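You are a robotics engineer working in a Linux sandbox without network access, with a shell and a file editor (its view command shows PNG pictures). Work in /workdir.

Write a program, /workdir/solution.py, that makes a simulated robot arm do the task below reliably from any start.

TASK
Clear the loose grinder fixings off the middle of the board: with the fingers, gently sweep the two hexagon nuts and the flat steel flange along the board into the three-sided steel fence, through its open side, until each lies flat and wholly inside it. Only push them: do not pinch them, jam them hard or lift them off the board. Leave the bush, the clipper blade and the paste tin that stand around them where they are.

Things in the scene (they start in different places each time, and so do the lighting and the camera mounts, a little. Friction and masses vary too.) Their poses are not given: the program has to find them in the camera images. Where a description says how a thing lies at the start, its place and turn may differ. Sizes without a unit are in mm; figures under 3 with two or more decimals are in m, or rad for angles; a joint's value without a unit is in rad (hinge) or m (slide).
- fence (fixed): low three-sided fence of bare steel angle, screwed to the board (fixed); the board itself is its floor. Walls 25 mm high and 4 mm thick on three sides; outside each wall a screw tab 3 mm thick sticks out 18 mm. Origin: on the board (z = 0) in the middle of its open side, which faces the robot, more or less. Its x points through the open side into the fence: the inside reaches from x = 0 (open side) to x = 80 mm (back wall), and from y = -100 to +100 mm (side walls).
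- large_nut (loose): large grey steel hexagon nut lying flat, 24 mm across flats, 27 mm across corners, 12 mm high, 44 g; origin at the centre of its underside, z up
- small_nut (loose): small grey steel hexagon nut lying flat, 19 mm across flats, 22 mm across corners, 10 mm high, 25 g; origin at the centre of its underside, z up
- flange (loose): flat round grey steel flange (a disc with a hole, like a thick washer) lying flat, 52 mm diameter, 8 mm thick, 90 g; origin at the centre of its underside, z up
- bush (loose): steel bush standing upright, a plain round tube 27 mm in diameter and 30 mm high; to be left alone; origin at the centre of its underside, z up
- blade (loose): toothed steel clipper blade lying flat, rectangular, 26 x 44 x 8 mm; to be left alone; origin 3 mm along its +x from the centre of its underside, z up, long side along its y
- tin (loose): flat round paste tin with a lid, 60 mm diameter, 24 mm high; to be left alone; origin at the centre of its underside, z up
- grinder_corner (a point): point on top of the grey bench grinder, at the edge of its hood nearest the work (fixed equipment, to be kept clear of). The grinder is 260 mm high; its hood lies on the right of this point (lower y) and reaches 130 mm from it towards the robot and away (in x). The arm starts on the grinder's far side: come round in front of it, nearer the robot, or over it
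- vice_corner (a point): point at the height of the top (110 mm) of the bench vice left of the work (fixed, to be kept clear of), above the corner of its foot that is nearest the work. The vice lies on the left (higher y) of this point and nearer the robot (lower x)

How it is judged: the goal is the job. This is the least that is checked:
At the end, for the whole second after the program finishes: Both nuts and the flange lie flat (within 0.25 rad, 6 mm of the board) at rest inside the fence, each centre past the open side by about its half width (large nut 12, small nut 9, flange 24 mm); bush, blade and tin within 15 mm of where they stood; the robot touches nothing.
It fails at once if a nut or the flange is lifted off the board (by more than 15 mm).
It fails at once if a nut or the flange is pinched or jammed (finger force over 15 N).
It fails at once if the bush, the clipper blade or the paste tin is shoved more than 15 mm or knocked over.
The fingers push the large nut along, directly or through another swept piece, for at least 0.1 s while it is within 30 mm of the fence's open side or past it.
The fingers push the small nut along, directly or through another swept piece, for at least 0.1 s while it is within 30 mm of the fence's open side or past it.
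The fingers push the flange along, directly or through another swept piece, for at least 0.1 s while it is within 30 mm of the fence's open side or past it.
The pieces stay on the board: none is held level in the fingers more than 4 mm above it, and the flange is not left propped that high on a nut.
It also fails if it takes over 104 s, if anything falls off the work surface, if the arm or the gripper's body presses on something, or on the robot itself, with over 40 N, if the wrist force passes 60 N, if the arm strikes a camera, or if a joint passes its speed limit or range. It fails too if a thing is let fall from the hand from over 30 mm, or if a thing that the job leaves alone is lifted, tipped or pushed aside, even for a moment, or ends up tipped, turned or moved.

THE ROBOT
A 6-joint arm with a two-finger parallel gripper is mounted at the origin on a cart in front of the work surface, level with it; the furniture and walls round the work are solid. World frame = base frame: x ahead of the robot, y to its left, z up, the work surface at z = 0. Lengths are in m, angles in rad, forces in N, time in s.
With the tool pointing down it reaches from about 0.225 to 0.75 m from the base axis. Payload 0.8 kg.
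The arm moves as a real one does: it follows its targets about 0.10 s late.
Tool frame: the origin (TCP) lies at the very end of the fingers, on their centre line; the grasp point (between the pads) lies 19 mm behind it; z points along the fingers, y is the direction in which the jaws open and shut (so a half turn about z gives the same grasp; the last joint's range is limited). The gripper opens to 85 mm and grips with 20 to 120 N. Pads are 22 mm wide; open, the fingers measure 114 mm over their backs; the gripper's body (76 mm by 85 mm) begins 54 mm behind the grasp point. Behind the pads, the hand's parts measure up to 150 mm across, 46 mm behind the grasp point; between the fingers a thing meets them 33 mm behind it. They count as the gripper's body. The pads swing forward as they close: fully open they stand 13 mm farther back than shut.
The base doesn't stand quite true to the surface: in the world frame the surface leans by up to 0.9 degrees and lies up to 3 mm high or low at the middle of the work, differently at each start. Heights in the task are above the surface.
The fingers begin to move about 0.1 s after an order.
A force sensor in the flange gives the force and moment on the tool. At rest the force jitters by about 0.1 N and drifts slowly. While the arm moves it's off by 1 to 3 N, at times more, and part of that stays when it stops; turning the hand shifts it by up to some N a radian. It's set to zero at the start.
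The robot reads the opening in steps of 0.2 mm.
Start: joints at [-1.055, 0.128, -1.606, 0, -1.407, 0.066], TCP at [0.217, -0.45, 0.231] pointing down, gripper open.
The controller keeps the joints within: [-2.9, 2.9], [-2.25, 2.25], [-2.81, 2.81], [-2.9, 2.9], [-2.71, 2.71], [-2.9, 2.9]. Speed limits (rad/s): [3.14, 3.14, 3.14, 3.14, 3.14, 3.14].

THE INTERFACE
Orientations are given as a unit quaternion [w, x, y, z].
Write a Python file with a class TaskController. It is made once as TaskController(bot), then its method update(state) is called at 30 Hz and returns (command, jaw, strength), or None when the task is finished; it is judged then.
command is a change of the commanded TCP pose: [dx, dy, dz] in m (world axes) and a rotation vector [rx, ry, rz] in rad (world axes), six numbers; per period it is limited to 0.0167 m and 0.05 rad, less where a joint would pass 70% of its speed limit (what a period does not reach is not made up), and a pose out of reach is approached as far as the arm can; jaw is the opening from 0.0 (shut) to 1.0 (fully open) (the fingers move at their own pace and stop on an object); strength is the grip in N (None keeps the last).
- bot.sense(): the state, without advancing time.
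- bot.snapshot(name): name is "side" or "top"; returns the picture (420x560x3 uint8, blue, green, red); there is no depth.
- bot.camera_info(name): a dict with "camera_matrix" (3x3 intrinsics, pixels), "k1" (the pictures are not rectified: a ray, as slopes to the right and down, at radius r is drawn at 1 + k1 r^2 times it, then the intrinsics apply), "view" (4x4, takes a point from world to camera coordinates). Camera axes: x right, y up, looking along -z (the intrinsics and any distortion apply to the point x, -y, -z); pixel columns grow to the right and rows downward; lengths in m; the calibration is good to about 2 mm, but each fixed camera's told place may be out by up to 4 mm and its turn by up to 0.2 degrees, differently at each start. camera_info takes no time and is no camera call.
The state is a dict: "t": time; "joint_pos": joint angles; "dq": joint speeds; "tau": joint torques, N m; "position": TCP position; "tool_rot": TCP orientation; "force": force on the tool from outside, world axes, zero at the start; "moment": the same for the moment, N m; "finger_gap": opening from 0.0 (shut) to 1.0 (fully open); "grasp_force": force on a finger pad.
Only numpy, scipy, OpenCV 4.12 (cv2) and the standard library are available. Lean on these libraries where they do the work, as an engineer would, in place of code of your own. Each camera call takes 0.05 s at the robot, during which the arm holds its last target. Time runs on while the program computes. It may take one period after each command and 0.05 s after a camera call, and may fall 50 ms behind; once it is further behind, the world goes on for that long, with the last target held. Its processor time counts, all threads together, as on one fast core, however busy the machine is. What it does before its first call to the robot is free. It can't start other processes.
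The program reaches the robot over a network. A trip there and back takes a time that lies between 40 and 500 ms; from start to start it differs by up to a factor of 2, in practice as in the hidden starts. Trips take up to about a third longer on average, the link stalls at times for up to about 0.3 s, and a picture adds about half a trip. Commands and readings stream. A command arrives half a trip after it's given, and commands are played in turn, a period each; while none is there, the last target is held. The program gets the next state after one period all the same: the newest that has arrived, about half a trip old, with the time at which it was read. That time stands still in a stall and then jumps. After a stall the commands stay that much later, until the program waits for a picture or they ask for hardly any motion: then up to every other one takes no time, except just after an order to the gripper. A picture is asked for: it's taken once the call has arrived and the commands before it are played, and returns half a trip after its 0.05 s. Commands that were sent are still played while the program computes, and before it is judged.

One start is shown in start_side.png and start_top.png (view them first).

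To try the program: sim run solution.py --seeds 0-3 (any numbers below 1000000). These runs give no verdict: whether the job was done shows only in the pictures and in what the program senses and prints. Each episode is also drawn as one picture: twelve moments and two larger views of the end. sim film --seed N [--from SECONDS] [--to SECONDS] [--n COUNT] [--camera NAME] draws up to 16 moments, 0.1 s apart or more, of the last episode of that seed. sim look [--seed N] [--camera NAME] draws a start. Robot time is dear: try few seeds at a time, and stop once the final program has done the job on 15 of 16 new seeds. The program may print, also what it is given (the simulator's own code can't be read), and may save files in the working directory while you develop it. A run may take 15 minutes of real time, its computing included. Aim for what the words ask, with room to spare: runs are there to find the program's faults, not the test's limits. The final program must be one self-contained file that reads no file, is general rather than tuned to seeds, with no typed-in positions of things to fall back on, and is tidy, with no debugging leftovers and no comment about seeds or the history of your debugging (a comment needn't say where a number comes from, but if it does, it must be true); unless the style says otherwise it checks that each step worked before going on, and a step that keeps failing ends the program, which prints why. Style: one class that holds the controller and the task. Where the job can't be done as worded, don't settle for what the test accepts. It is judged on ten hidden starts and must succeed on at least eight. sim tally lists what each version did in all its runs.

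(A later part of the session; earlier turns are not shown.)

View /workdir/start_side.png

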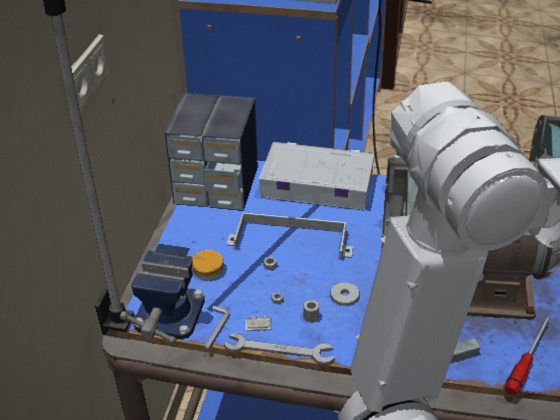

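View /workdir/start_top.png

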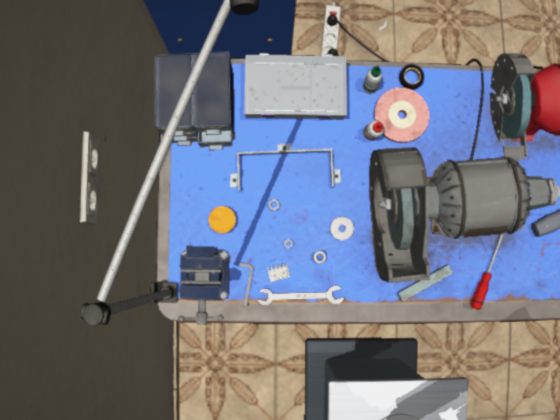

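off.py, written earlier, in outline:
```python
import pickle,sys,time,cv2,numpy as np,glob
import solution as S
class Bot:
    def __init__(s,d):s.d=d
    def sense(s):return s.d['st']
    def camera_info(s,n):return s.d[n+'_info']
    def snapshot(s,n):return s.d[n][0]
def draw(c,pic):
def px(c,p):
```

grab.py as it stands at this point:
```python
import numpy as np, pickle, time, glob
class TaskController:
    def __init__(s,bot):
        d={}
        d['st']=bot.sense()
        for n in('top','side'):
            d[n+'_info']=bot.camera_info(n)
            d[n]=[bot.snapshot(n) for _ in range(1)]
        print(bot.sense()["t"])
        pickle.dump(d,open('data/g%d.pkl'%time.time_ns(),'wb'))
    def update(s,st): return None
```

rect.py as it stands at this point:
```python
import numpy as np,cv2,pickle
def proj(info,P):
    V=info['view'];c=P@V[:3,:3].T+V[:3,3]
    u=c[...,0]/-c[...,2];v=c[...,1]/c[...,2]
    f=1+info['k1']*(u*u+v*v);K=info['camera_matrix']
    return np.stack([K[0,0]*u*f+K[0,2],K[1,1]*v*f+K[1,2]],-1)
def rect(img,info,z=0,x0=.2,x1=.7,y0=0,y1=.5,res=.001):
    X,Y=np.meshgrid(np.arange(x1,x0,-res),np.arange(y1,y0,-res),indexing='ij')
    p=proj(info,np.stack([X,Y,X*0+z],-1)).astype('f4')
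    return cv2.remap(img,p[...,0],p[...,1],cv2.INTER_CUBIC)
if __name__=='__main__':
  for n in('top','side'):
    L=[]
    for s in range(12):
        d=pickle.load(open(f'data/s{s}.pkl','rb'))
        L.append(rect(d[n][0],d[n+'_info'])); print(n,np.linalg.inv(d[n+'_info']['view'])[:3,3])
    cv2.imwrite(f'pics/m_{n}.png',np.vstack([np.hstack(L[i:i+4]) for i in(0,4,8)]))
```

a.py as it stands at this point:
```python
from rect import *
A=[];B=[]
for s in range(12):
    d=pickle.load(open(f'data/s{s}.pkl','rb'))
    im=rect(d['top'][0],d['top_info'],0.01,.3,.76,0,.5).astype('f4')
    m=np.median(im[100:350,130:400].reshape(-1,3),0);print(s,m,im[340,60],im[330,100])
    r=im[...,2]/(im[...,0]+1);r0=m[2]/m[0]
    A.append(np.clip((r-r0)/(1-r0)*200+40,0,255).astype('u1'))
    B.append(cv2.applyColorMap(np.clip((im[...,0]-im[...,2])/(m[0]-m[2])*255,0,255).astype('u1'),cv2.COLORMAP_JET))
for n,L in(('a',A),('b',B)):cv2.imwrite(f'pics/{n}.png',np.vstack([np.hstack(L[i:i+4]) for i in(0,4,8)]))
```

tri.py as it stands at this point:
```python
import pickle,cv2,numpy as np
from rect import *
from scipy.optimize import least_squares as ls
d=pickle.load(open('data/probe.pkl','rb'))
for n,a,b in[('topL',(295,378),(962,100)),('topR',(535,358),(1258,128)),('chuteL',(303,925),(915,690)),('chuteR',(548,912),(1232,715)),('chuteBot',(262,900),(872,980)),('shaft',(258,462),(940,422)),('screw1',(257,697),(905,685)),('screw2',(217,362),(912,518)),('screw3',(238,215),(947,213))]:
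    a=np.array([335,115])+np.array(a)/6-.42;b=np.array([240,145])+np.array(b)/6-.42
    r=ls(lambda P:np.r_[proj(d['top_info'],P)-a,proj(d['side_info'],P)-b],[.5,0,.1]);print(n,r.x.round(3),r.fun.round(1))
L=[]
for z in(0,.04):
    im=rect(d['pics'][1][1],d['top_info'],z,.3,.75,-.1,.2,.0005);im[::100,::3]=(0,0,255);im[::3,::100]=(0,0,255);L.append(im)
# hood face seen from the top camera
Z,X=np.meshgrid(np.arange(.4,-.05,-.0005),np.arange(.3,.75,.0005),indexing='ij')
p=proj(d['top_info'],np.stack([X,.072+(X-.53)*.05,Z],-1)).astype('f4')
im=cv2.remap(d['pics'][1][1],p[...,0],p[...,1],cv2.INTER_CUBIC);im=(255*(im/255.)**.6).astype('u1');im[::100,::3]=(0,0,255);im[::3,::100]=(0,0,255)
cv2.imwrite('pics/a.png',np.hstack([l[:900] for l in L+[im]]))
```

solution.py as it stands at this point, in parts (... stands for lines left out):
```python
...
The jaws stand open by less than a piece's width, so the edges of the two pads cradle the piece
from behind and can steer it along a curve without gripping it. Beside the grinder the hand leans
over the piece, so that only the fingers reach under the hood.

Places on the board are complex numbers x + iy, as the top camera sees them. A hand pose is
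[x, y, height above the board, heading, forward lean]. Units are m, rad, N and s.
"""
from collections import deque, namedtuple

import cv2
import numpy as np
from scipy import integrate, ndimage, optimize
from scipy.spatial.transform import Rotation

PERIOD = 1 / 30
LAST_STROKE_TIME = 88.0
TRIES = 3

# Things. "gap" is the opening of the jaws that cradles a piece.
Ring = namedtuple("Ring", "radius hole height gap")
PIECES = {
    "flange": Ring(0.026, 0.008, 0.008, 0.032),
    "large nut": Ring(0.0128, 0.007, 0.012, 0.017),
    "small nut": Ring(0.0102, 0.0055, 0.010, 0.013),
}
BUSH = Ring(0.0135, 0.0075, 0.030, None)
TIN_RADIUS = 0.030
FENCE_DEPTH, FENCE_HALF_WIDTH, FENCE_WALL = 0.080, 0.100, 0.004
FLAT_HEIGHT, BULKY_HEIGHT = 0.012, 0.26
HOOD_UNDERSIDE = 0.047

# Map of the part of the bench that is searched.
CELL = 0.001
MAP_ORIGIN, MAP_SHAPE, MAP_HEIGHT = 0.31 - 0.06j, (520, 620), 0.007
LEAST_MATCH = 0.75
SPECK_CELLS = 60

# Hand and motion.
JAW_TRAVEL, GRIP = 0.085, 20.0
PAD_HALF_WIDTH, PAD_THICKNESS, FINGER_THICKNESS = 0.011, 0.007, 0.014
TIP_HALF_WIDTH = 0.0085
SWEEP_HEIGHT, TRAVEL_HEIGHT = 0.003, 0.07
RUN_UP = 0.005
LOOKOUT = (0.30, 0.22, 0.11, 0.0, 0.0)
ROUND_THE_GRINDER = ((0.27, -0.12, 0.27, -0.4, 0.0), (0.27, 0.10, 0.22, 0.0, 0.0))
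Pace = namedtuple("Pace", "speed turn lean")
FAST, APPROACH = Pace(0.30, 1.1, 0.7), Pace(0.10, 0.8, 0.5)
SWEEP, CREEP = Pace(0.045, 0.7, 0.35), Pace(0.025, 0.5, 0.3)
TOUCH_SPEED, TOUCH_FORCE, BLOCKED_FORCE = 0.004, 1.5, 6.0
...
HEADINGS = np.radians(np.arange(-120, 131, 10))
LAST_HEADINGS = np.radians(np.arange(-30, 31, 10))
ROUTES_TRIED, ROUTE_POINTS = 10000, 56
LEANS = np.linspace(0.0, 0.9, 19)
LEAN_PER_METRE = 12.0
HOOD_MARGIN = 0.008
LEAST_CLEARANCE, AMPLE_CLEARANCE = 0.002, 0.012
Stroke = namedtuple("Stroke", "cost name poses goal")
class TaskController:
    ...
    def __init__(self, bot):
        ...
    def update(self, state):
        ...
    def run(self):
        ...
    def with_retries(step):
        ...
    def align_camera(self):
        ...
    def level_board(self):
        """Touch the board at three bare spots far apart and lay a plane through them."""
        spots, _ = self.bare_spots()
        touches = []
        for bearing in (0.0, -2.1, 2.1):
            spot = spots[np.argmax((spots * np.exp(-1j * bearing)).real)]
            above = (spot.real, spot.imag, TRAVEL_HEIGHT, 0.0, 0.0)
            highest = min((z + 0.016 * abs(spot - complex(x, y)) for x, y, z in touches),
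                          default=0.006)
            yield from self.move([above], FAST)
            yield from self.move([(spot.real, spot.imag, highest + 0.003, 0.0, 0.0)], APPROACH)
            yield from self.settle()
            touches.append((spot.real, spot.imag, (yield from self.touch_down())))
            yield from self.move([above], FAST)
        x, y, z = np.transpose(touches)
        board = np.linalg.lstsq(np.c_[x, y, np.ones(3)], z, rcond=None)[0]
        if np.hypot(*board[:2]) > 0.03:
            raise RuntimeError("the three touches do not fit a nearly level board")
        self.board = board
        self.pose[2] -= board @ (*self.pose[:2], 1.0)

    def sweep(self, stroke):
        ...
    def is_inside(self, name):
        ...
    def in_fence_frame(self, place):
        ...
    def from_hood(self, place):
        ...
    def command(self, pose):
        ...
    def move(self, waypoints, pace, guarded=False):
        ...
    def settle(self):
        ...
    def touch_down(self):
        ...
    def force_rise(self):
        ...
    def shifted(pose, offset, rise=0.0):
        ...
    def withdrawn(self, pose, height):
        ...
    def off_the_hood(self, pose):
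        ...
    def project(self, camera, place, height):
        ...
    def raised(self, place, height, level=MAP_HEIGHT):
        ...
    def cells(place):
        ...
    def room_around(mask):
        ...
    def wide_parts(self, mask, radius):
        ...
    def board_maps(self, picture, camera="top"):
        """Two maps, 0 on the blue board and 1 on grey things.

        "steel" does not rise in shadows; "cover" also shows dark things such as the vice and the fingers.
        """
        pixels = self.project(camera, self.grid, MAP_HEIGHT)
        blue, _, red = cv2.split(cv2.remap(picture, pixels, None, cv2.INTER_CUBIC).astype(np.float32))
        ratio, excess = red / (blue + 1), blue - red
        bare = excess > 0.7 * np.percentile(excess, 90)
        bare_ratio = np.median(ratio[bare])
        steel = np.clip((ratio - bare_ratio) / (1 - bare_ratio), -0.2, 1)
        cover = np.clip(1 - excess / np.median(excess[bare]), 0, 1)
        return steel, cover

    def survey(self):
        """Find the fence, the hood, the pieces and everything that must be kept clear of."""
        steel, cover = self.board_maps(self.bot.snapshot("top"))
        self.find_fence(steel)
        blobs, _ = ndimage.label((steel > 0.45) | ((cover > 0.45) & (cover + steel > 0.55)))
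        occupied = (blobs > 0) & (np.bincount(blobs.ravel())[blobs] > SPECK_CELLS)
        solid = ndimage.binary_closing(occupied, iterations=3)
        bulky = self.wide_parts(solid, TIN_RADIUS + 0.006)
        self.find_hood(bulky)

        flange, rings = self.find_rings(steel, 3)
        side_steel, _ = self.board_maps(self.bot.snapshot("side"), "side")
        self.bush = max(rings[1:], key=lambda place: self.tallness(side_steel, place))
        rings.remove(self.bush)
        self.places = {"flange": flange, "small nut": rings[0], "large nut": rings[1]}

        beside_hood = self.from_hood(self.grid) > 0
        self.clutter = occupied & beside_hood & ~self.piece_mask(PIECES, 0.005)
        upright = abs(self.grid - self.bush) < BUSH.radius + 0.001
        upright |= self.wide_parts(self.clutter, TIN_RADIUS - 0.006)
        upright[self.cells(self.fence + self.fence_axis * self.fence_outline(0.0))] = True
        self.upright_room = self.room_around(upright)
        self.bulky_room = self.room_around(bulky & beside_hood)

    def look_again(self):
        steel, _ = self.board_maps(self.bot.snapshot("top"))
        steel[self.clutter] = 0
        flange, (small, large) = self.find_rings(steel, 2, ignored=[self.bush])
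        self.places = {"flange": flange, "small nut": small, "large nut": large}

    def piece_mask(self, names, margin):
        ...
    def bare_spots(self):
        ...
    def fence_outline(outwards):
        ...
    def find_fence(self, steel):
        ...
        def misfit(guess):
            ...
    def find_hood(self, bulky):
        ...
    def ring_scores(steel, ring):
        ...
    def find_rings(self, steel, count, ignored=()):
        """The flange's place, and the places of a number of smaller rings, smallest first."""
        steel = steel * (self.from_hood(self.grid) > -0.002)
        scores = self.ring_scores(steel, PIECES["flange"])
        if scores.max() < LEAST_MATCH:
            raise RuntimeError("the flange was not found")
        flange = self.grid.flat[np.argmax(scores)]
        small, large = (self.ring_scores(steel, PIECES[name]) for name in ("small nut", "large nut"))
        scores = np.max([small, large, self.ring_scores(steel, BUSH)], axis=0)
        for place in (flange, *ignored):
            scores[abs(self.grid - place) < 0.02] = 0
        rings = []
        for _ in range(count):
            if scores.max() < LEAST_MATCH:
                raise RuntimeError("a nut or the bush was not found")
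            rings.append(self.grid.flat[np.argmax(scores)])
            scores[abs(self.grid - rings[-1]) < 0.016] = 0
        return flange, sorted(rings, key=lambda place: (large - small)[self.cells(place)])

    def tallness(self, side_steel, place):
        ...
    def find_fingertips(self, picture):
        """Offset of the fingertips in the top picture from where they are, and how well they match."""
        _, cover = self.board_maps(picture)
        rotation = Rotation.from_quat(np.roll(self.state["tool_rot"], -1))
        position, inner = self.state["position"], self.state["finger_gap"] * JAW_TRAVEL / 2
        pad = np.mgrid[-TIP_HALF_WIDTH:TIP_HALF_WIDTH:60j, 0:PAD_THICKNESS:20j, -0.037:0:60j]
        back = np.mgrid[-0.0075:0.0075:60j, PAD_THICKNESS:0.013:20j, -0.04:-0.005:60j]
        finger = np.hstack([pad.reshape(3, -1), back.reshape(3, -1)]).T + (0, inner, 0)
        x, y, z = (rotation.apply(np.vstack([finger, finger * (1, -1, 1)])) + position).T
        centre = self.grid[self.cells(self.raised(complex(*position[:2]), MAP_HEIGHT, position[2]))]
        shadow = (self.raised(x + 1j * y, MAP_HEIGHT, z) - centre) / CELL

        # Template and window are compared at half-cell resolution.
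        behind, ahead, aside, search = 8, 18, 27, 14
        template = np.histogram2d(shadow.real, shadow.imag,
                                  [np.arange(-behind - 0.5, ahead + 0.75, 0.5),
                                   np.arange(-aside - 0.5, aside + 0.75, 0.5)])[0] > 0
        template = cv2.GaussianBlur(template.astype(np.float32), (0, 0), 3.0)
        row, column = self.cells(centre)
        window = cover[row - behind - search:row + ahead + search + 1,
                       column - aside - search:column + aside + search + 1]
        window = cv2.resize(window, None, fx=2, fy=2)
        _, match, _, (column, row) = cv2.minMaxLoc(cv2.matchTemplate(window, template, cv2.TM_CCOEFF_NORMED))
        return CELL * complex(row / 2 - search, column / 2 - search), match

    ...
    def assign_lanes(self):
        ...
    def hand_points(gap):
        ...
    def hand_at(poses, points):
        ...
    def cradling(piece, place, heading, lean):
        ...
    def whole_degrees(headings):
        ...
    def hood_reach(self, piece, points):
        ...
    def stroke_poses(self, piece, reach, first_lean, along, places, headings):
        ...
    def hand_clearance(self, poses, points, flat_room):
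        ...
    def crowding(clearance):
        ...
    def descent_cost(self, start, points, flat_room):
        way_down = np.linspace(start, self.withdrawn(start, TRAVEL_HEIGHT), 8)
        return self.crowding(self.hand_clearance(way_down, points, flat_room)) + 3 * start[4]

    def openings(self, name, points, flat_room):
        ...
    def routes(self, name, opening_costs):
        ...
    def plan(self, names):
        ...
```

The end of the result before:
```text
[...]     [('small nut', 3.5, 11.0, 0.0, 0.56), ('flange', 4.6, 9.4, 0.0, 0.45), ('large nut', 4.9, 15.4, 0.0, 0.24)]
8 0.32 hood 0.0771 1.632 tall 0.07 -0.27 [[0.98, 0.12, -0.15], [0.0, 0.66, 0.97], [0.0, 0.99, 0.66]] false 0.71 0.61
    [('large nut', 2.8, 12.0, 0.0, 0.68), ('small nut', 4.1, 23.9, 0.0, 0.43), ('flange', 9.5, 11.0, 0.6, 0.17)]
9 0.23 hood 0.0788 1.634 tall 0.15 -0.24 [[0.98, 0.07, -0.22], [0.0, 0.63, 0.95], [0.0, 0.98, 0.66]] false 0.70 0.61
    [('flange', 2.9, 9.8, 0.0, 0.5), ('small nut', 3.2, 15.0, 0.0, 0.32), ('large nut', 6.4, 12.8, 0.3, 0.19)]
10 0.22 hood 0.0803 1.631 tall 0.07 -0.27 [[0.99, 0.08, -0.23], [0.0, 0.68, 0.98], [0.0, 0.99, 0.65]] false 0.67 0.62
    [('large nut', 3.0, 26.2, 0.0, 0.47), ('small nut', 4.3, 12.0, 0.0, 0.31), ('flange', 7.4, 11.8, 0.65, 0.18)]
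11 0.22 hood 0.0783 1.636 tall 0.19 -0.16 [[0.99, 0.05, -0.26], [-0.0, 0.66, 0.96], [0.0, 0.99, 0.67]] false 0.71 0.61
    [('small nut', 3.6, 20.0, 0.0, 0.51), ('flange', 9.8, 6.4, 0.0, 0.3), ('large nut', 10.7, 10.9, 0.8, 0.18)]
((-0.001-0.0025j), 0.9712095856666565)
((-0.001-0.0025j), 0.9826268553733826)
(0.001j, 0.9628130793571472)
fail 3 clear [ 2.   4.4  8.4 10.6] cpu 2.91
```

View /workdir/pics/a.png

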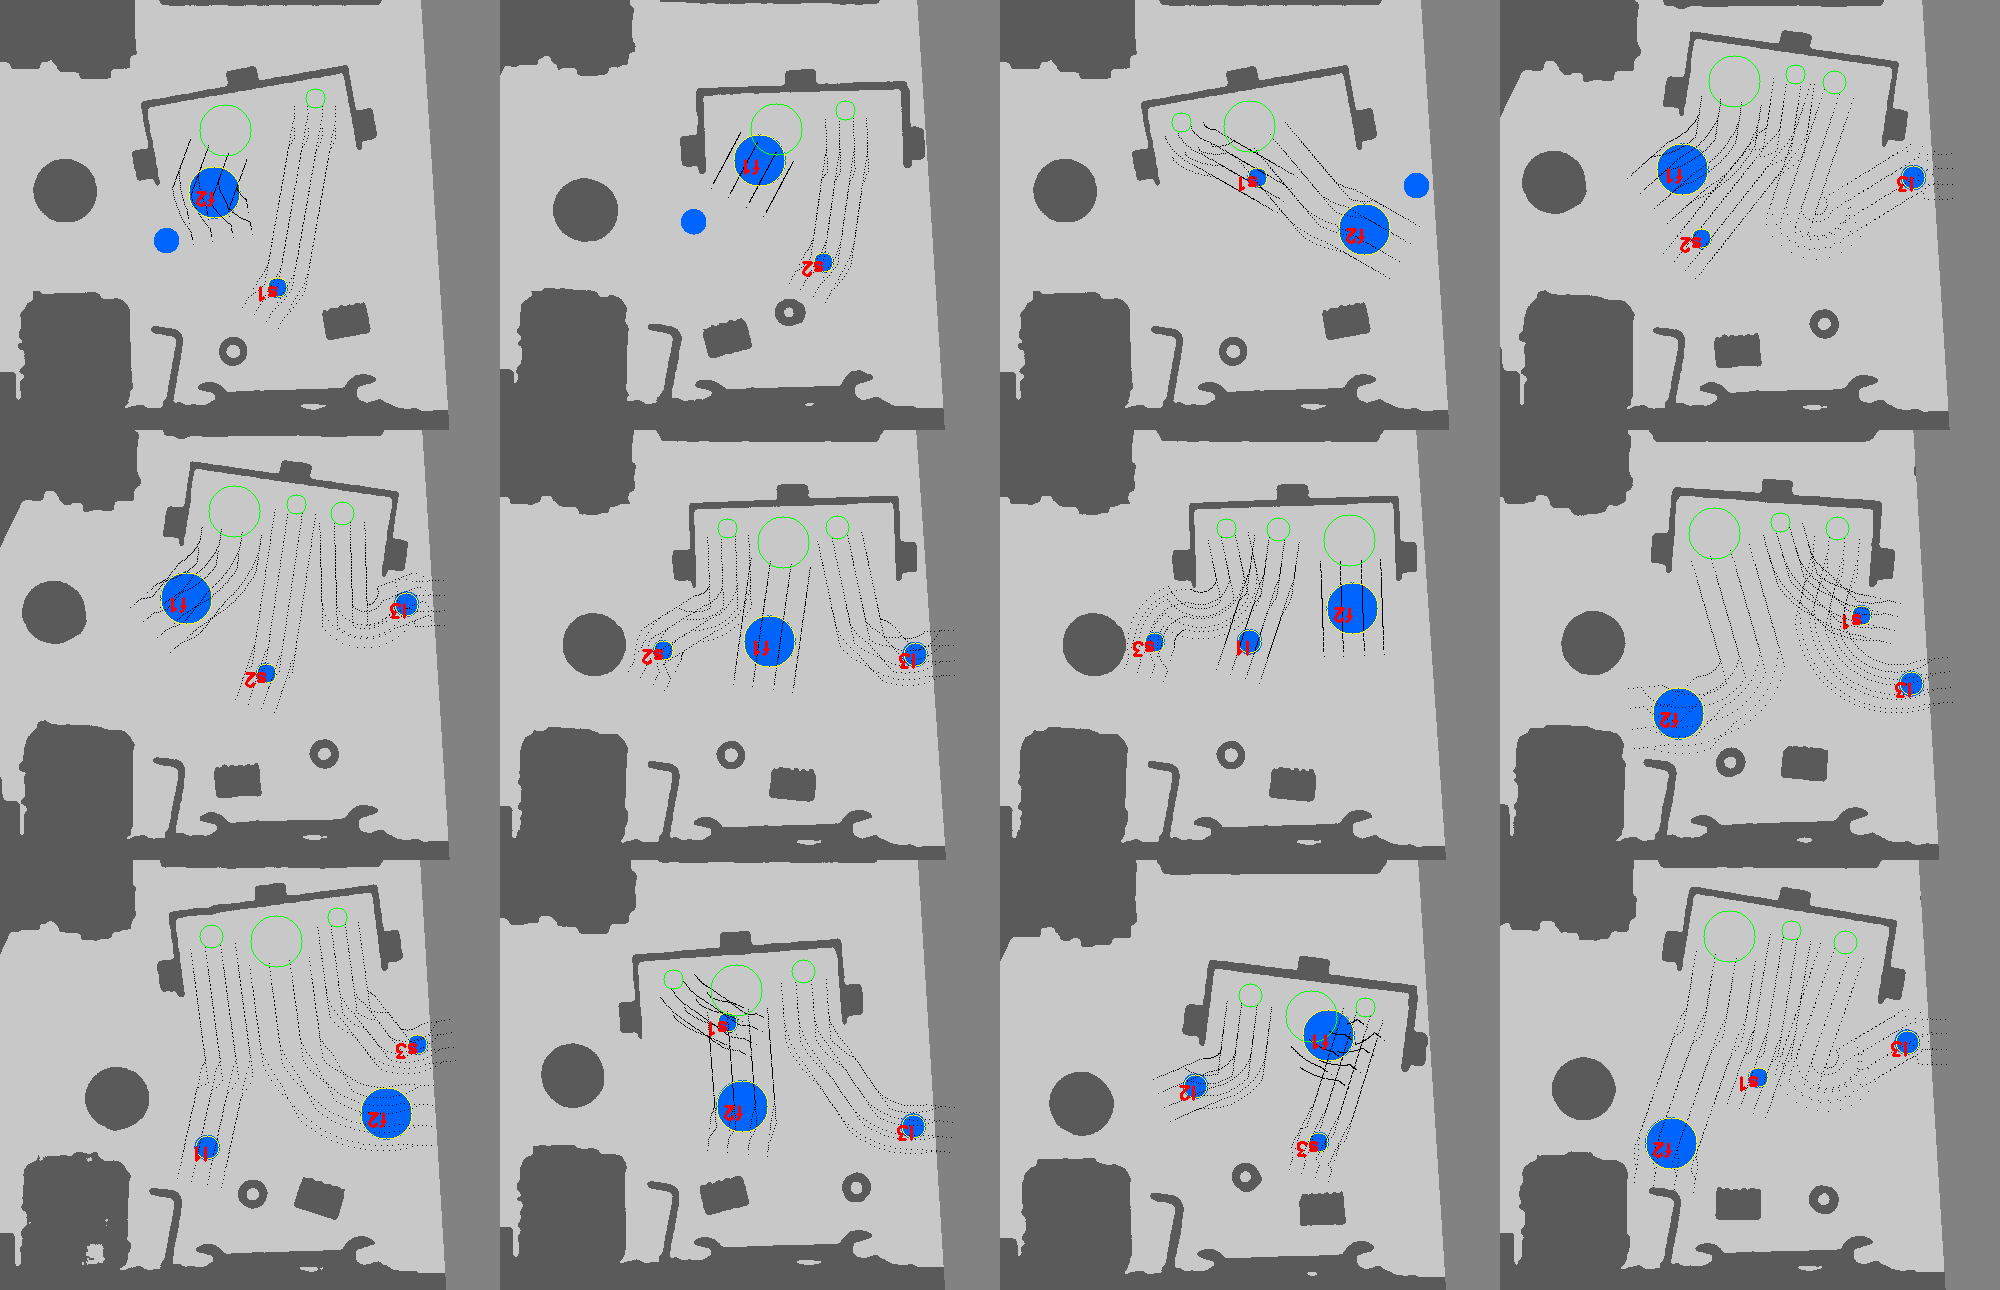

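```bash
cd /workdir; sed -i 's/+ 3 \* start\[4\]/+ 6 * start[4]/' solution.py; cat > lk.py <<'E'
from off import *
from multiprocessing import Pool
def one(s):
    d=pickle.load(open('data/s0.pkl','rb'));ref=d['top'][0];im=cv2.imread(f'looks/t{s}.png')
    sf=cv2.SIFT_create();m=np.zeros(ref.shape[:2],'u1');m[30:340,130:]=1
    k1,d1=sf.detectAndCompute(im,m);k2,d2=sf.detectAndCompute(ref,m)
    M=[a for a,b in cv2.BFMatcher().knnMatch(d1,d2,k=2) if a.distance<.75*b.distance]
    A,_=cv2.estimateAffinePartial2D(np.float32([k1[a.queryIdx].pt for a in M]),np.float32([k2[a.trainIdx].pt for a in M]))
    d['top']=[cv2.warpAffine(im,A,(560,420),flags=cv2.INTER_CUBIC)]
    c=S.TaskController(Bot(d));c.tallness=lambda a,p:-p.real
    im=draw(c,d['top'][0])
    try:
        c.survey();im[c.clutter,2]=255;im[c.upright_room==0,1]=0;im[c.bulky_room==0,0]=0;im[abs(c.from_hood(c.grid))<.0006]=255
        st,_=c.board_maps(d['top'][0]);sp,ro=c.bare_spots()
        for b in(0,-2.1,2.1):cv2.drawMarker(im,px(c,sp[np.argmax((sp*np.exp(-1j*b)).real)]),(255,255,255))
        msg=(round(float(c.ring_scores(st,S.BUSH)[c.cells(c.bush)]),2),round(float(c.bush.imag),3),round(float(ro.max()),3),[k[1:4] for k in planall(c,im)])
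    except RuntimeError as e:msg=e
    return (s,msg),cv2.resize(cv2.flip(im,-1)[90:,50:550],None,fx=.66,fy=.66,interpolation=cv2.INTER_AREA)
R=Pool(4).map(one,range(20,56));[print(*r[0]) for r in R];L=[r[1] for r in R]
cv2.imwrite('pics/a.png',np.vstack([np.hstack(L[i:i+6]) for i in range(0,36,6)]))
E
OMP_NUM_THREADS=1 python3 lk.py
```

View /workdir/pics/a.png

```text
20 there is no clear way to sweep the flange
21 (0.98, 0.213, 0.074, [(2.6, 10.6, 0.0), (4.2, 15.0, 0.0), (5.6, 11.0, 0.0)])
22 (0.97, 0.265, 0.085, [(3.8, 13.2, 0.0), (4.1, 12.0, 0.0), (5.0, 10.6, 0.2)])
23 (0.96, 0.269, 0.074, [(3.9, 12.7, 0.0), (5.2, 13.1, 0.0), (10.2, 8.0, 0.2)])
24 (0.97, 0.274, 0.067, [(3.1, 13.9, 0.0), (4.3, 9.8, 0.0), (4.7, 9.2, 0.0)])
25 (0.97, 0.26, 0.064, [(2.4, 12.0, 0.0), (3.1, 16.8, 0.0), (5.4, 11.0, 0.0)])
26 (0.98, 0.193, 0.075, [(2.2, 13.0, 0.0), (5.0, 12.4, 0.0), (11.9, 11.2, 0.8)])
27 (0.98, 0.256, 0.064, [(2.1, 34.4, 0.0), (4.4, 10.4, 0.0), (4.5, 11.8, 0.0)])
28 (0.98, 0.28, 0.083, [(3.5, 13.0, 0.0), (4.3, 10.2, 0.0), (5.1, 12.0, 0.0)])
29 (0.98, 0.287, 0.06, [(2.3, 15.0, 0.0), (5.7, 9.8, 0.2), (5.9, 9.6, 0.0)])
30 (0.97, 0.193, 0.1, [(5.3, 24.0, 0.0), (5.7, 11.2, 0.0), (9.2, 11.5, 0.5)])
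31 (0.96, 0.257, 0.069, [(3.6, 15.3, 0.0), (5.9, 17.7, 0.0), (13.8, 10.7, 0.85)])
32 (0.97, 0.208, 0.076, [(3.3, 10.8, 0.0), (3.4, 12.0, 0.0), (3.7, 13.9, 0.0)])
33 (0.97, 0.284, 0.073, [(2.8, 30.2, 0.0), (4.7, 11.0, 0.2), (8.0, 12.0, 0.4)])
34 (0.98, 0.172, 0.079, [(3.6, 15.3, 0.0), (4.2, 11.8, 0.0), (9.0, 7.2, 0.2)])
35 (0.98, 0.1, 0.071, [(2.5, 26.7, 0.0), (4.3, 17.0, 0.0), (5.1, 10.6, 0.0)])
36 (0.97, 0.191, 0.077, [(2.6, 13.0, 0.0), (3.6, 13.7, 0.0), (12.3, 11.6, 0.8)])
37 (0.98, 0.265, 0.075, [(1.4, 12.0, 0.0), (5.3, 8.4, 0.0), (8.1, 11.0, 0.4)])
38 (0.95, 0.315, 0.069, [(2.8, 10.9, 0.0), (3.8, 13.2, 0.0), (7.7, 8.0, 0.0)])
39 (0.97, 0.17, 0.068, [(2.6, 17.4, 0.0), (3.9, 13.0, 0.15), (5.7, 11.7, 0.1)])
40 (0.97, 0.288, 0.066, [(3.0, 12.4, 0.0), (4.4, 11.2, 0.0), (7.8, 11.2, 0.35)])
41 (0.99, 0.238, 0.061, [(2.3, 13.0, 0.0), (2.9, 11.4, 0.0), (4.4, 13.0, 0.0)])
42 (0.98, 0.168, 0.071, [(3.0, 13.0, 0.0), (4.2, 10.6, 0.0), (8.8, 9.0, 0.4)])
43 (0.95, 0.284, 0.095, [(4.0, 15.0, 0.0), (6.3, 12.0, 0.3), (10.7, 12.2, 0.7)])
44 there is no clear way to sweep the small nut
45 (0.98, 0.262, 0.066, [(2.6, 45.4, 0.0), (4.6, 11.0, 0.0), (9.6, 10.9, 0.5)])
46 (0.97, 0.261, 0.095, [(4.4, 16.8, 0.0), (6.5, 11.1, 0.2), (10.1, 11.2, 0.4)])
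47 (0.99, 0.151, 0.068, [(2.5, 26.7, 0.0), (7.8, 8.8, 0.0), (9.6, 11.1, 0.65)])
48 (0.96, 0.242, 0.085, [(4.2, 12.0, 0.0), (4.5, 13.6, 0.0), (10.4, 11.0, 0.55)])
49 (0.98, 0.275, 0.104, [(4.6, 26.2, 0.0), (6.3, 11.0, 0.0), (12.7, 10.5, 0.65)])
50 (0.97, 0.241, 0.079, [(3.2, 20.6, 0.0), (4.1, 13.0, 0.0), (8.8, 10.8, 0.5)])
51 (0.96, 0.259, 0.082, [(2.8, 12.8, 0.0), (3.6, 11.0, 0.0), (6.6, 13.0, 0.0)])
52 (0.96, 0.159, 0.086, [(3.8, 12.0, 0.0), (3.9, 29.0, 0.0), (10.1, 11.9, 0.5)])
53 (0.98, 0.247, 0.076, [(3.7, 30.2, 0.0), (4.7, 11.0, 0.0), (7.7, 11.0, 0.1)])
54 (0.99, 0.274, 0.063, [(2.6, 13.0, 0.0), (3.1, 18.0, 0.0), (8.5, 11.4, 0.35)])
55 (0.98, 0.268, 0.1, [(4.9, 19.1, 0.0), (5.0, 11.0, 0.0), (14.5, 8.2, 0.9)])
```

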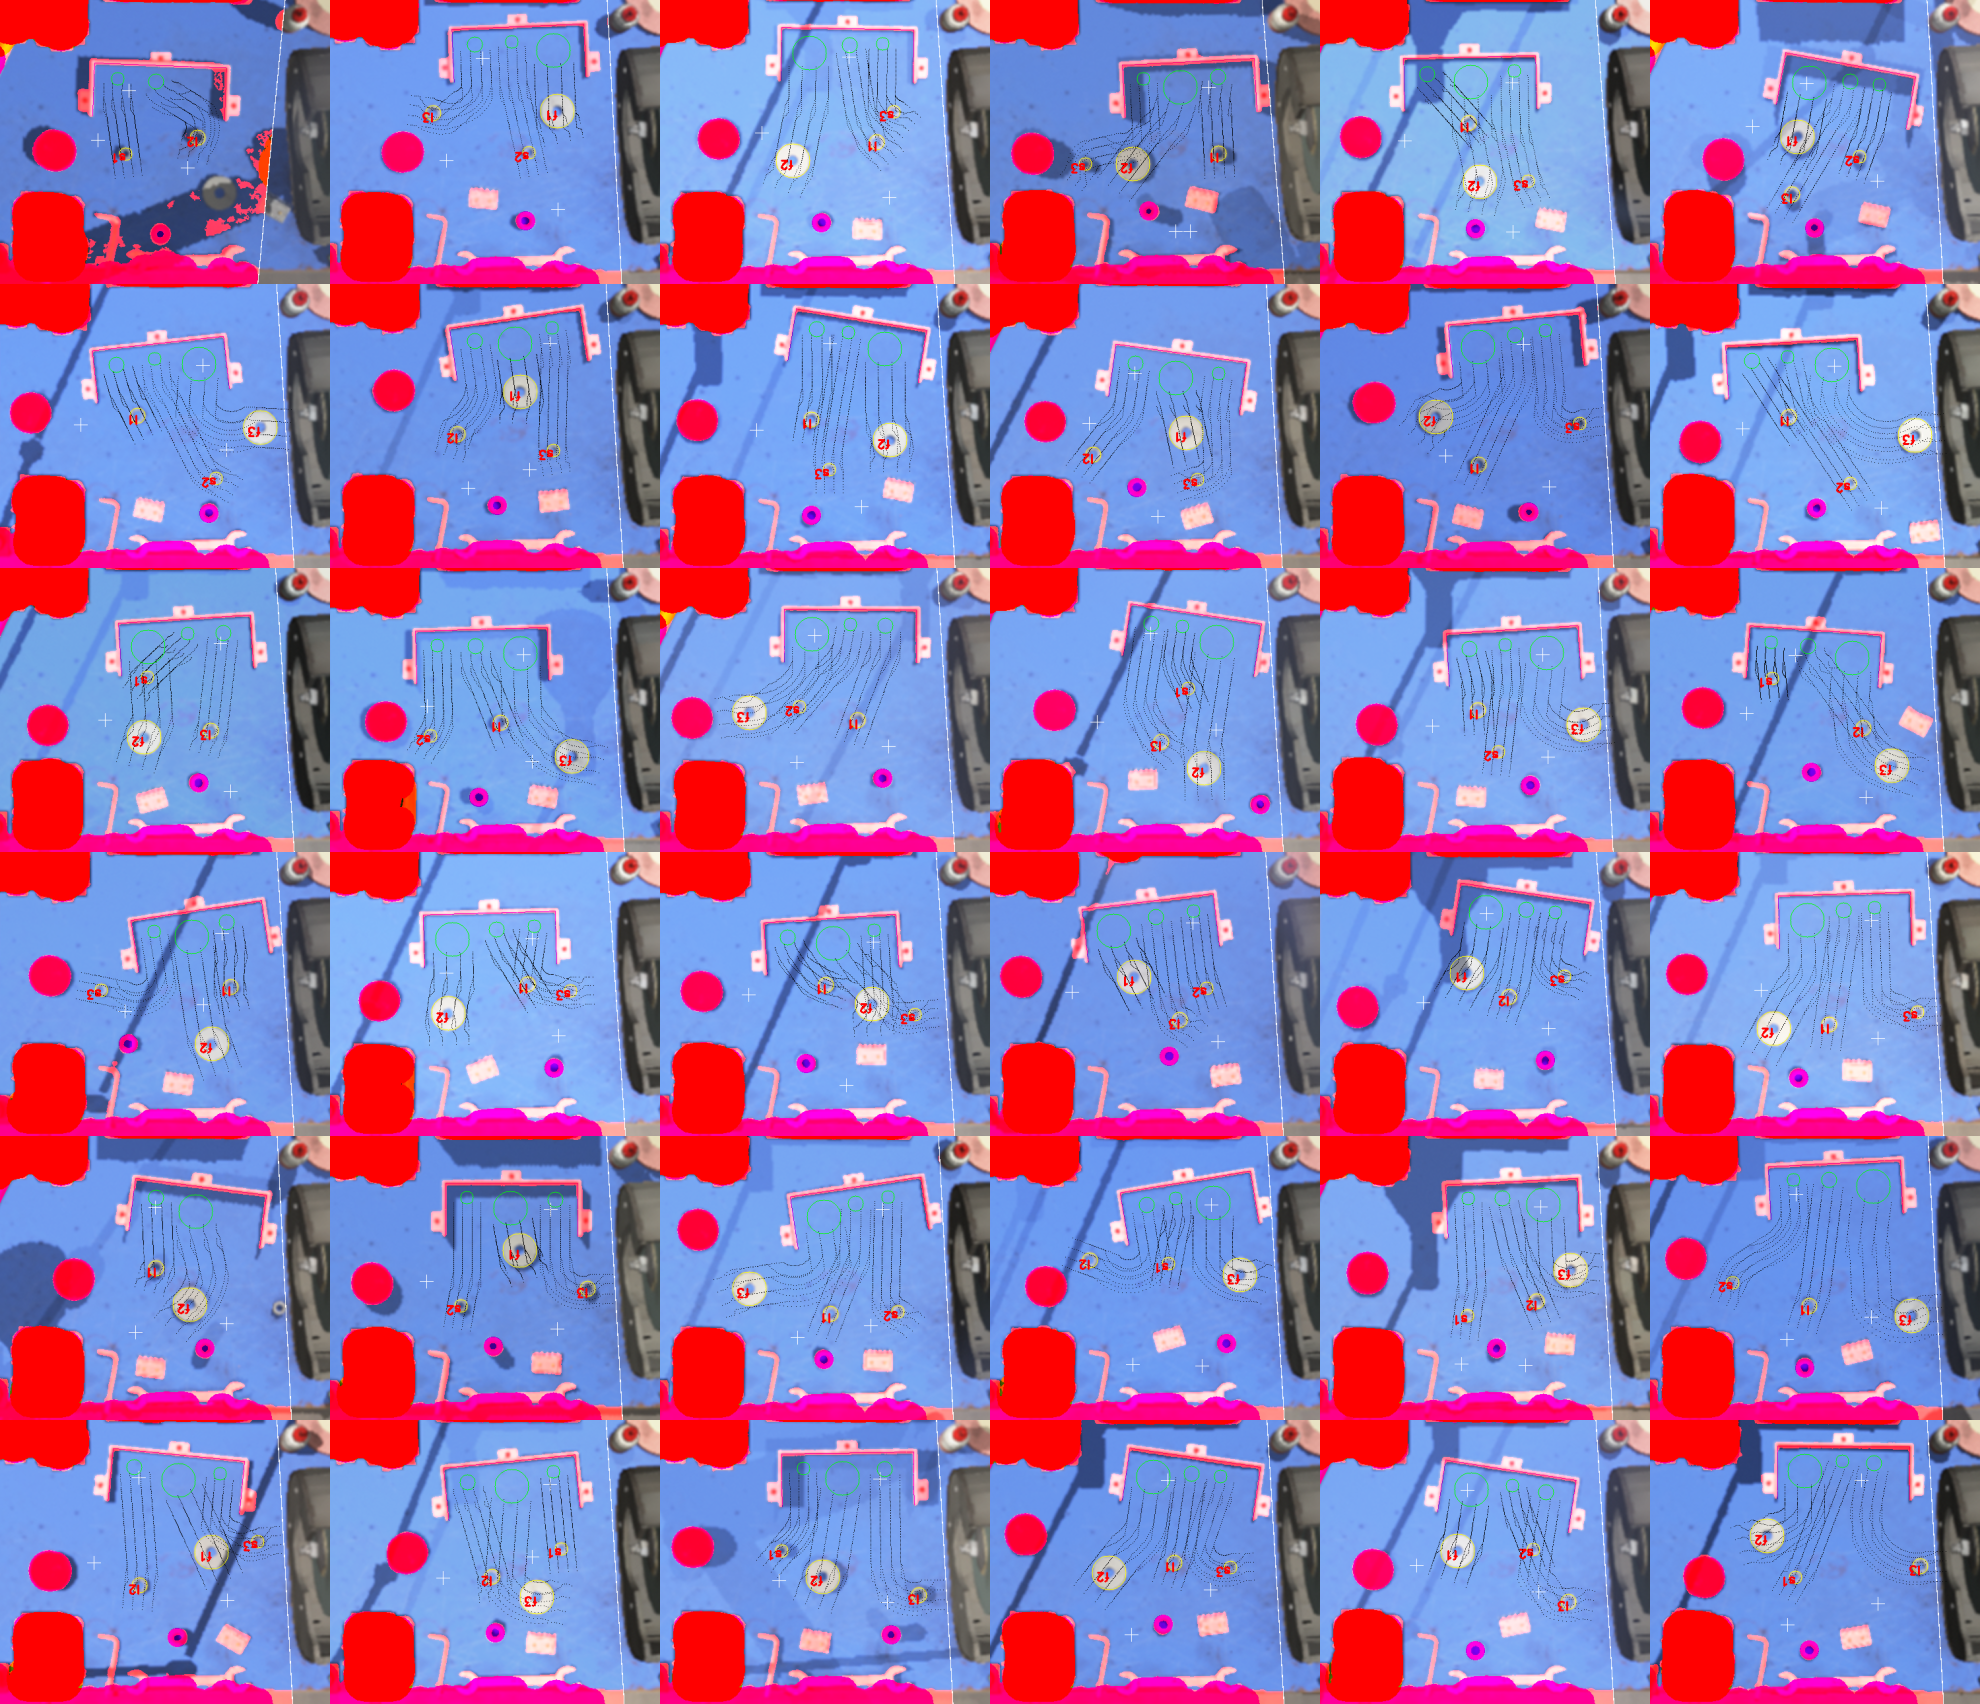

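```bash
cd /workdir; for s in 20 35 44; do sim run grab.py --seeds $s >/dev/null; mv data/g*.pkl data/s$s.pkl; done
cat > a.py <<'E'
from rect import *
A=[]
for s in (8,20,35,44):
    d=pickle.load(open(f'data/s{s}.pkl','rb'))
    im=rect(d['top'][0],d['top_info'],0.007,.3,.7,0,.5);f=cv2.GaussianBlur(im.astype('f4'),(0,0),1.5)
    r=f[...,2]/(f[...,0]+1);g=f[...,1]/(f[...,0]+1)
    J=lambda v,a,b:cv2.applyColorMap(np.clip((v-a)/(b-a)*255,0,255).astype('u1'),cv2.COLORMAP_JET)
    A.append(np.vstack([im,J(r,.3,.8),J(g,.45,.95),rect(d['side'][0],d['side_info'],0.007,.3,.7,0,.5)]))
cv2.imwrite('pics/a.png',np.hstack(A))
import off,solution as S
for s in [*range(12),20,35,44]:
    d=pickle.load(open(f'data/s{s}.pkl','rb'));c=S.TaskController(off.Bot(d));c.survey();st,_=c.board_maps(d['top'][0]);ss,_=c.board_maps(d['side'][0],'side')
    D=c.ring_scores(st,S.BUSH)-c.ring_scores(st,S.PIECES['large nut'])
    print(s,[(np.round(p,3).item(),round(float(D[c.cells(p)]),3),round(float(c.tallness(ss,p)),2),int(st[abs(c.grid-p)<.016].clip(0).sum())) for p in(c.bush,c.places['large nut'])],round(min(c.from_hood(p)-S.PIECES[n].radius for n,p in c.places.items()),4))
E
python3 a.py
```

View /workdir/pics/a.png

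```text
0 [((0.421+0.258j), 0.052, 0.08, 471), ((0.497+0.159j), -0.032, -0.26, 353)] 0.0705
1 [((0.407+0.279j), 0.049, 0.12, 481), ((0.484+0.108j), -0.028, -0.25, 420)] 0.0144
2 [((0.427+0.22j), 0.022, 0.09, 476), ((0.552+0.23j), -0.041, -0.26, 332)] 0.0319
3 [((0.415+0.185j), 0.053, 0.06, 492), ((0.515+0.195j), -0.043, -0.28, 328)] 0.0097
4 [((0.414+0.278j), 0.052, 0.1, 445), ((0.523+0.292j), -0.042, -0.26, 327)] 0.0308
5 [((0.4+0.185j), 0.044, 0.19, 502), ((0.558+0.316j), -0.046, -0.27, 332)] 0.0419
6 [((0.388+0.276j), 0.064, 0.15, 419), ((0.502+0.326j), -0.038, -0.26, 294)] 0.0061
7 [((0.414+0.167j), 0.055, 0.04, 479), ((0.473+0.276j), -0.043, -0.27, 314)] 0.0856
8 [((0.405+0.257j), 0.054, 0.07, 502), ((0.573+0.274j), -0.05, -0.27, 353)] 0.0191
9 [((0.412+0.153j), 0.05, 0.15, 484), ((0.484+0.143j), -0.048, -0.24, 356)] 0.0546
10 [((0.419+0.252j), 0.049, 0.07, 466), ((0.555+0.279j), -0.043, -0.27, 280)] 0.0365
11 [((0.423+0.264j), 0.033, 0.19, 434), ((0.45+0.1j), -0.042, -0.16, 380)] 0.0145
20 [((0.38+0.26j), 0.054, 0.13, 400), ((0.527+0.204j), -0.045, -0.25, 393)] 0.0446
35 [((0.376+0.099j), 0.052, 0.06, 476), ((0.471+0.249j), -0.048, -0.25, 279)] 0.0864
44 [((0.419+0.197j), 0.026, 0.2, 496), ((0.54+0.272j), -0.046, -0.27, 349)] -0.0006
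```

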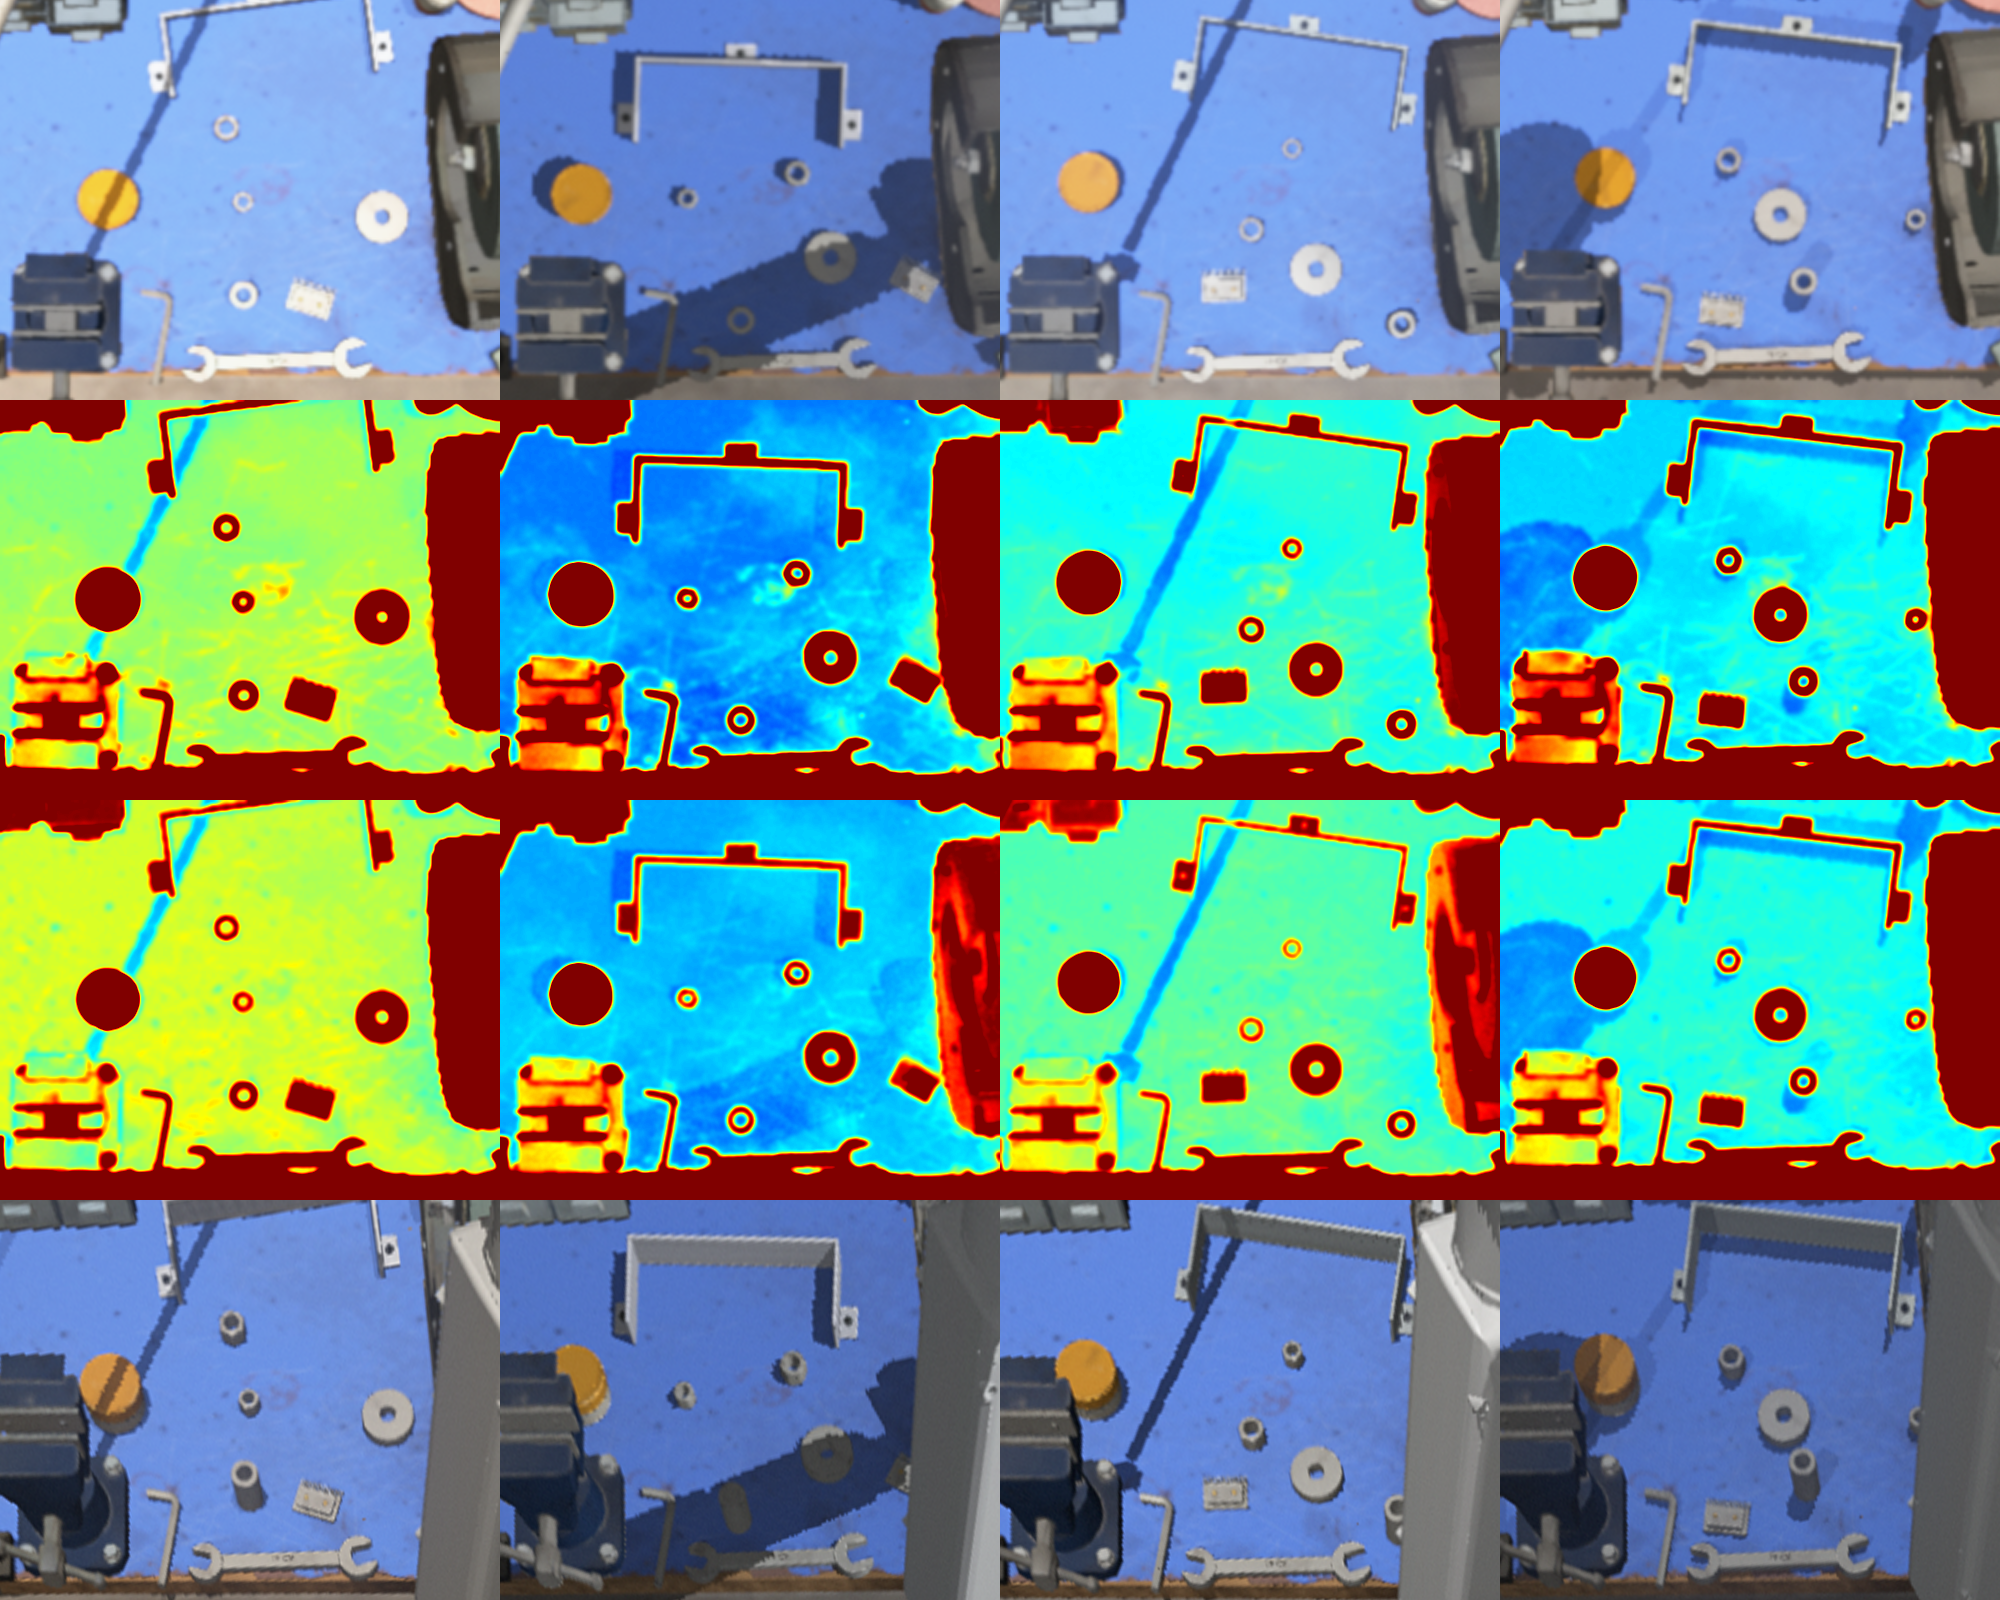

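```bash
cd /workdir; python3 - <<'E'
s=open('solution.py').read()
def r(a,b):
    global s
    assert s.count(a)==1,a
    s=s.replace(a,b)
a=s.index('        """Two maps');b=s.index('        pixels = self.project(camera')
s=s[:a]+'''        """Maps of the board as a camera sees it.

        "steel" and "cover" run from 0 on the blue board to 1 on grey things; "steel" ignores
        shadows, "cover" suits dark things. "navy" marks dark paint, which is greyer than a shadow.
        """
'''+s[b:]
r("        return steel, cover\n","        return Maps(steel, cover, (cover > 0.45) & (ratio > 0.56))\n")
r("SPECK_CELLS = 60\n",'SPECK_CELLS = 60\nMaps = namedtuple("Maps", "steel cover navy")\n')
r('steel, cover = self.board_maps(self.bot.snapshot("top"))','steel, _, navy = self.board_maps(self.bot.snapshot("top"))')
r("(steel > 0.45) | ((cover > 0.45) & (cover + steel > 0.55))","(steel > 0.45) | navy")
r("self.find_hood(bulky)","self.find_hood(self.wide_parts(steel > 0.45, TIN_RADIUS))")
r('''side_steel, _ = self.board_maps(self.bot.snapshot("side"), "side")
        self.bush = max(rings[1:], key=lambda place: self.tallness(side_steel, place))''','''side_steel = self.board_maps(self.bot.snapshot("side"), "side").steel
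        width = self.ring_scores(steel, BUSH) - self.ring_scores(steel, PIECES["large nut"])
        self.bush = max(rings[1:], key=lambda ring: self.tallness(side_steel, ring) + 3 * width[self.cells(ring)])''')
r('steel, _ = self.board_maps(self.bot.snapshot("top"))','steel = self.board_maps(self.bot.snapshot("top")).steel')
r("_, cover = self.board_maps(picture)","cover = self.board_maps(picture).cover")
r("(self.from_hood(self.grid) > -0.002)","(self.from_hood(self.raised(self.grid, HOOD_UNDERSIDE)) > 0.001)")
r('''        touches = []
        for bearing in (0.0, -2.1, 2.1):
            spot = spots[np.argmax((spots * np.exp(-1j * bearing)).real)]
''','''        rim = spots[spatial.ConvexHull(np.c_[spots.real, spots.imag]).vertices]
        triangles = np.array(list(combinations(rim, 3)))
        a, b, c = triangles.T
        widest = triangles[np.argmax(abs(((b - a) * np.conj(c - a)).imag))]
        touches = []
        for spot in sorted(widest, key=lambda spot: abs(spot - complex(*self.pose[:2]))):
''')
r("ndimage, optimize\n","ndimage, optimize, spatial\n");r("namedtuple\n\nimport cv2","namedtuple\nfrom itertools import combinations\n\nimport cv2")
open('solution.py','w').write(s)
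E
sed -i 's/st,_=c.board_maps/st,_,_=c.board_maps/; s/ss,_=c.board_maps/ss,_,_=c.board_maps/' off.py lk.py
cat > a.py <<'E'
from off import *
np.set_printoptions(linewidth=200,precision=1,suppress=True)
for s in (7,20,35,44):
    d=pickle.load(open(f'data/s{s}.pkl','rb'));c=S.TaskController(Bot(d));c.survey();print(s,-c.from_hood(.54),np.angle(c.hood_normal))
    try:print(planall(c))
    except RuntimeError as e:print(e)
n='small nut';c.survey();p=S.PIECES[n];pts=c.hand_points(p.gap);fr=c.room_around(c.clutter);print(c.from_hood(c.places[n]))
for h in np.radians([70,80,90,94,100,110]):
    print(np.degrees(h),np.array([1e3*c.hand_clearance(np.linspace(st,c.withdrawn(st,.07),8),pts,fr) for st in c.cradling(p,c.places[n]-.005*np.exp(1j*h),h,np.arange(.7,1.2,.05))]))
E
python3 a.py
```

```text
7 0.07691943812026061 1.6446172244717847
[('small nut', 3.5, 11.6, 0.0, 0.65), ('flange', 4.6, 9.4, 0.0, 0.32), ('large nut', 4.7, 15.4, 0.0, 0.16)]
20 0.07267370229485305 1.6365373036309832
[('small nut', 2.8, 12.0, 0.0, 0.45), ('large nut', 3.4, 16.0, 0.0, 0.3), ('flange', 4.0, 11.0, 0.0, 0.15)]
35 0.07689957426540864 1.6406040414417025
[('small nut', 2.5, 26.7, 0.0, 0.45), ('flange', 4.3, 17.0, 0.0, 0.31), ('large nut', 5.2, 10.8, 0.0, 0.16)]
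44 0.0774392407808913 1.6358486369767364
[('large nut', 3.3, 13.0, 0.0, 0.39), ('flange', 4.7, 9.0, 0.0, 0.24), ('small nut', 25.6, 2.0, 0.9, 0.17)]
0.011216350874057056
70.0 [0. 0. 0. 0. 0. 0. 0. 0. 0. 0.]
80.0 [0. 0. 0. 0. 0. 0. 0. 0. 0. 0.]
90.0 [0.  0.  0.  0.  0.6 1.8 2.7 3.4 3.7 3.4]
94.0 [0.  0.  0.  0.7 2.1 3.4 4.3 5.  5.3 4.4]
100.0 [0.  0.  0.  0.  0.  0.6 1.6 2.3 2.5 2.3]
110.0 [0. 0. 0. 0. 0. 0. 0. 0. 0. 0.]
```

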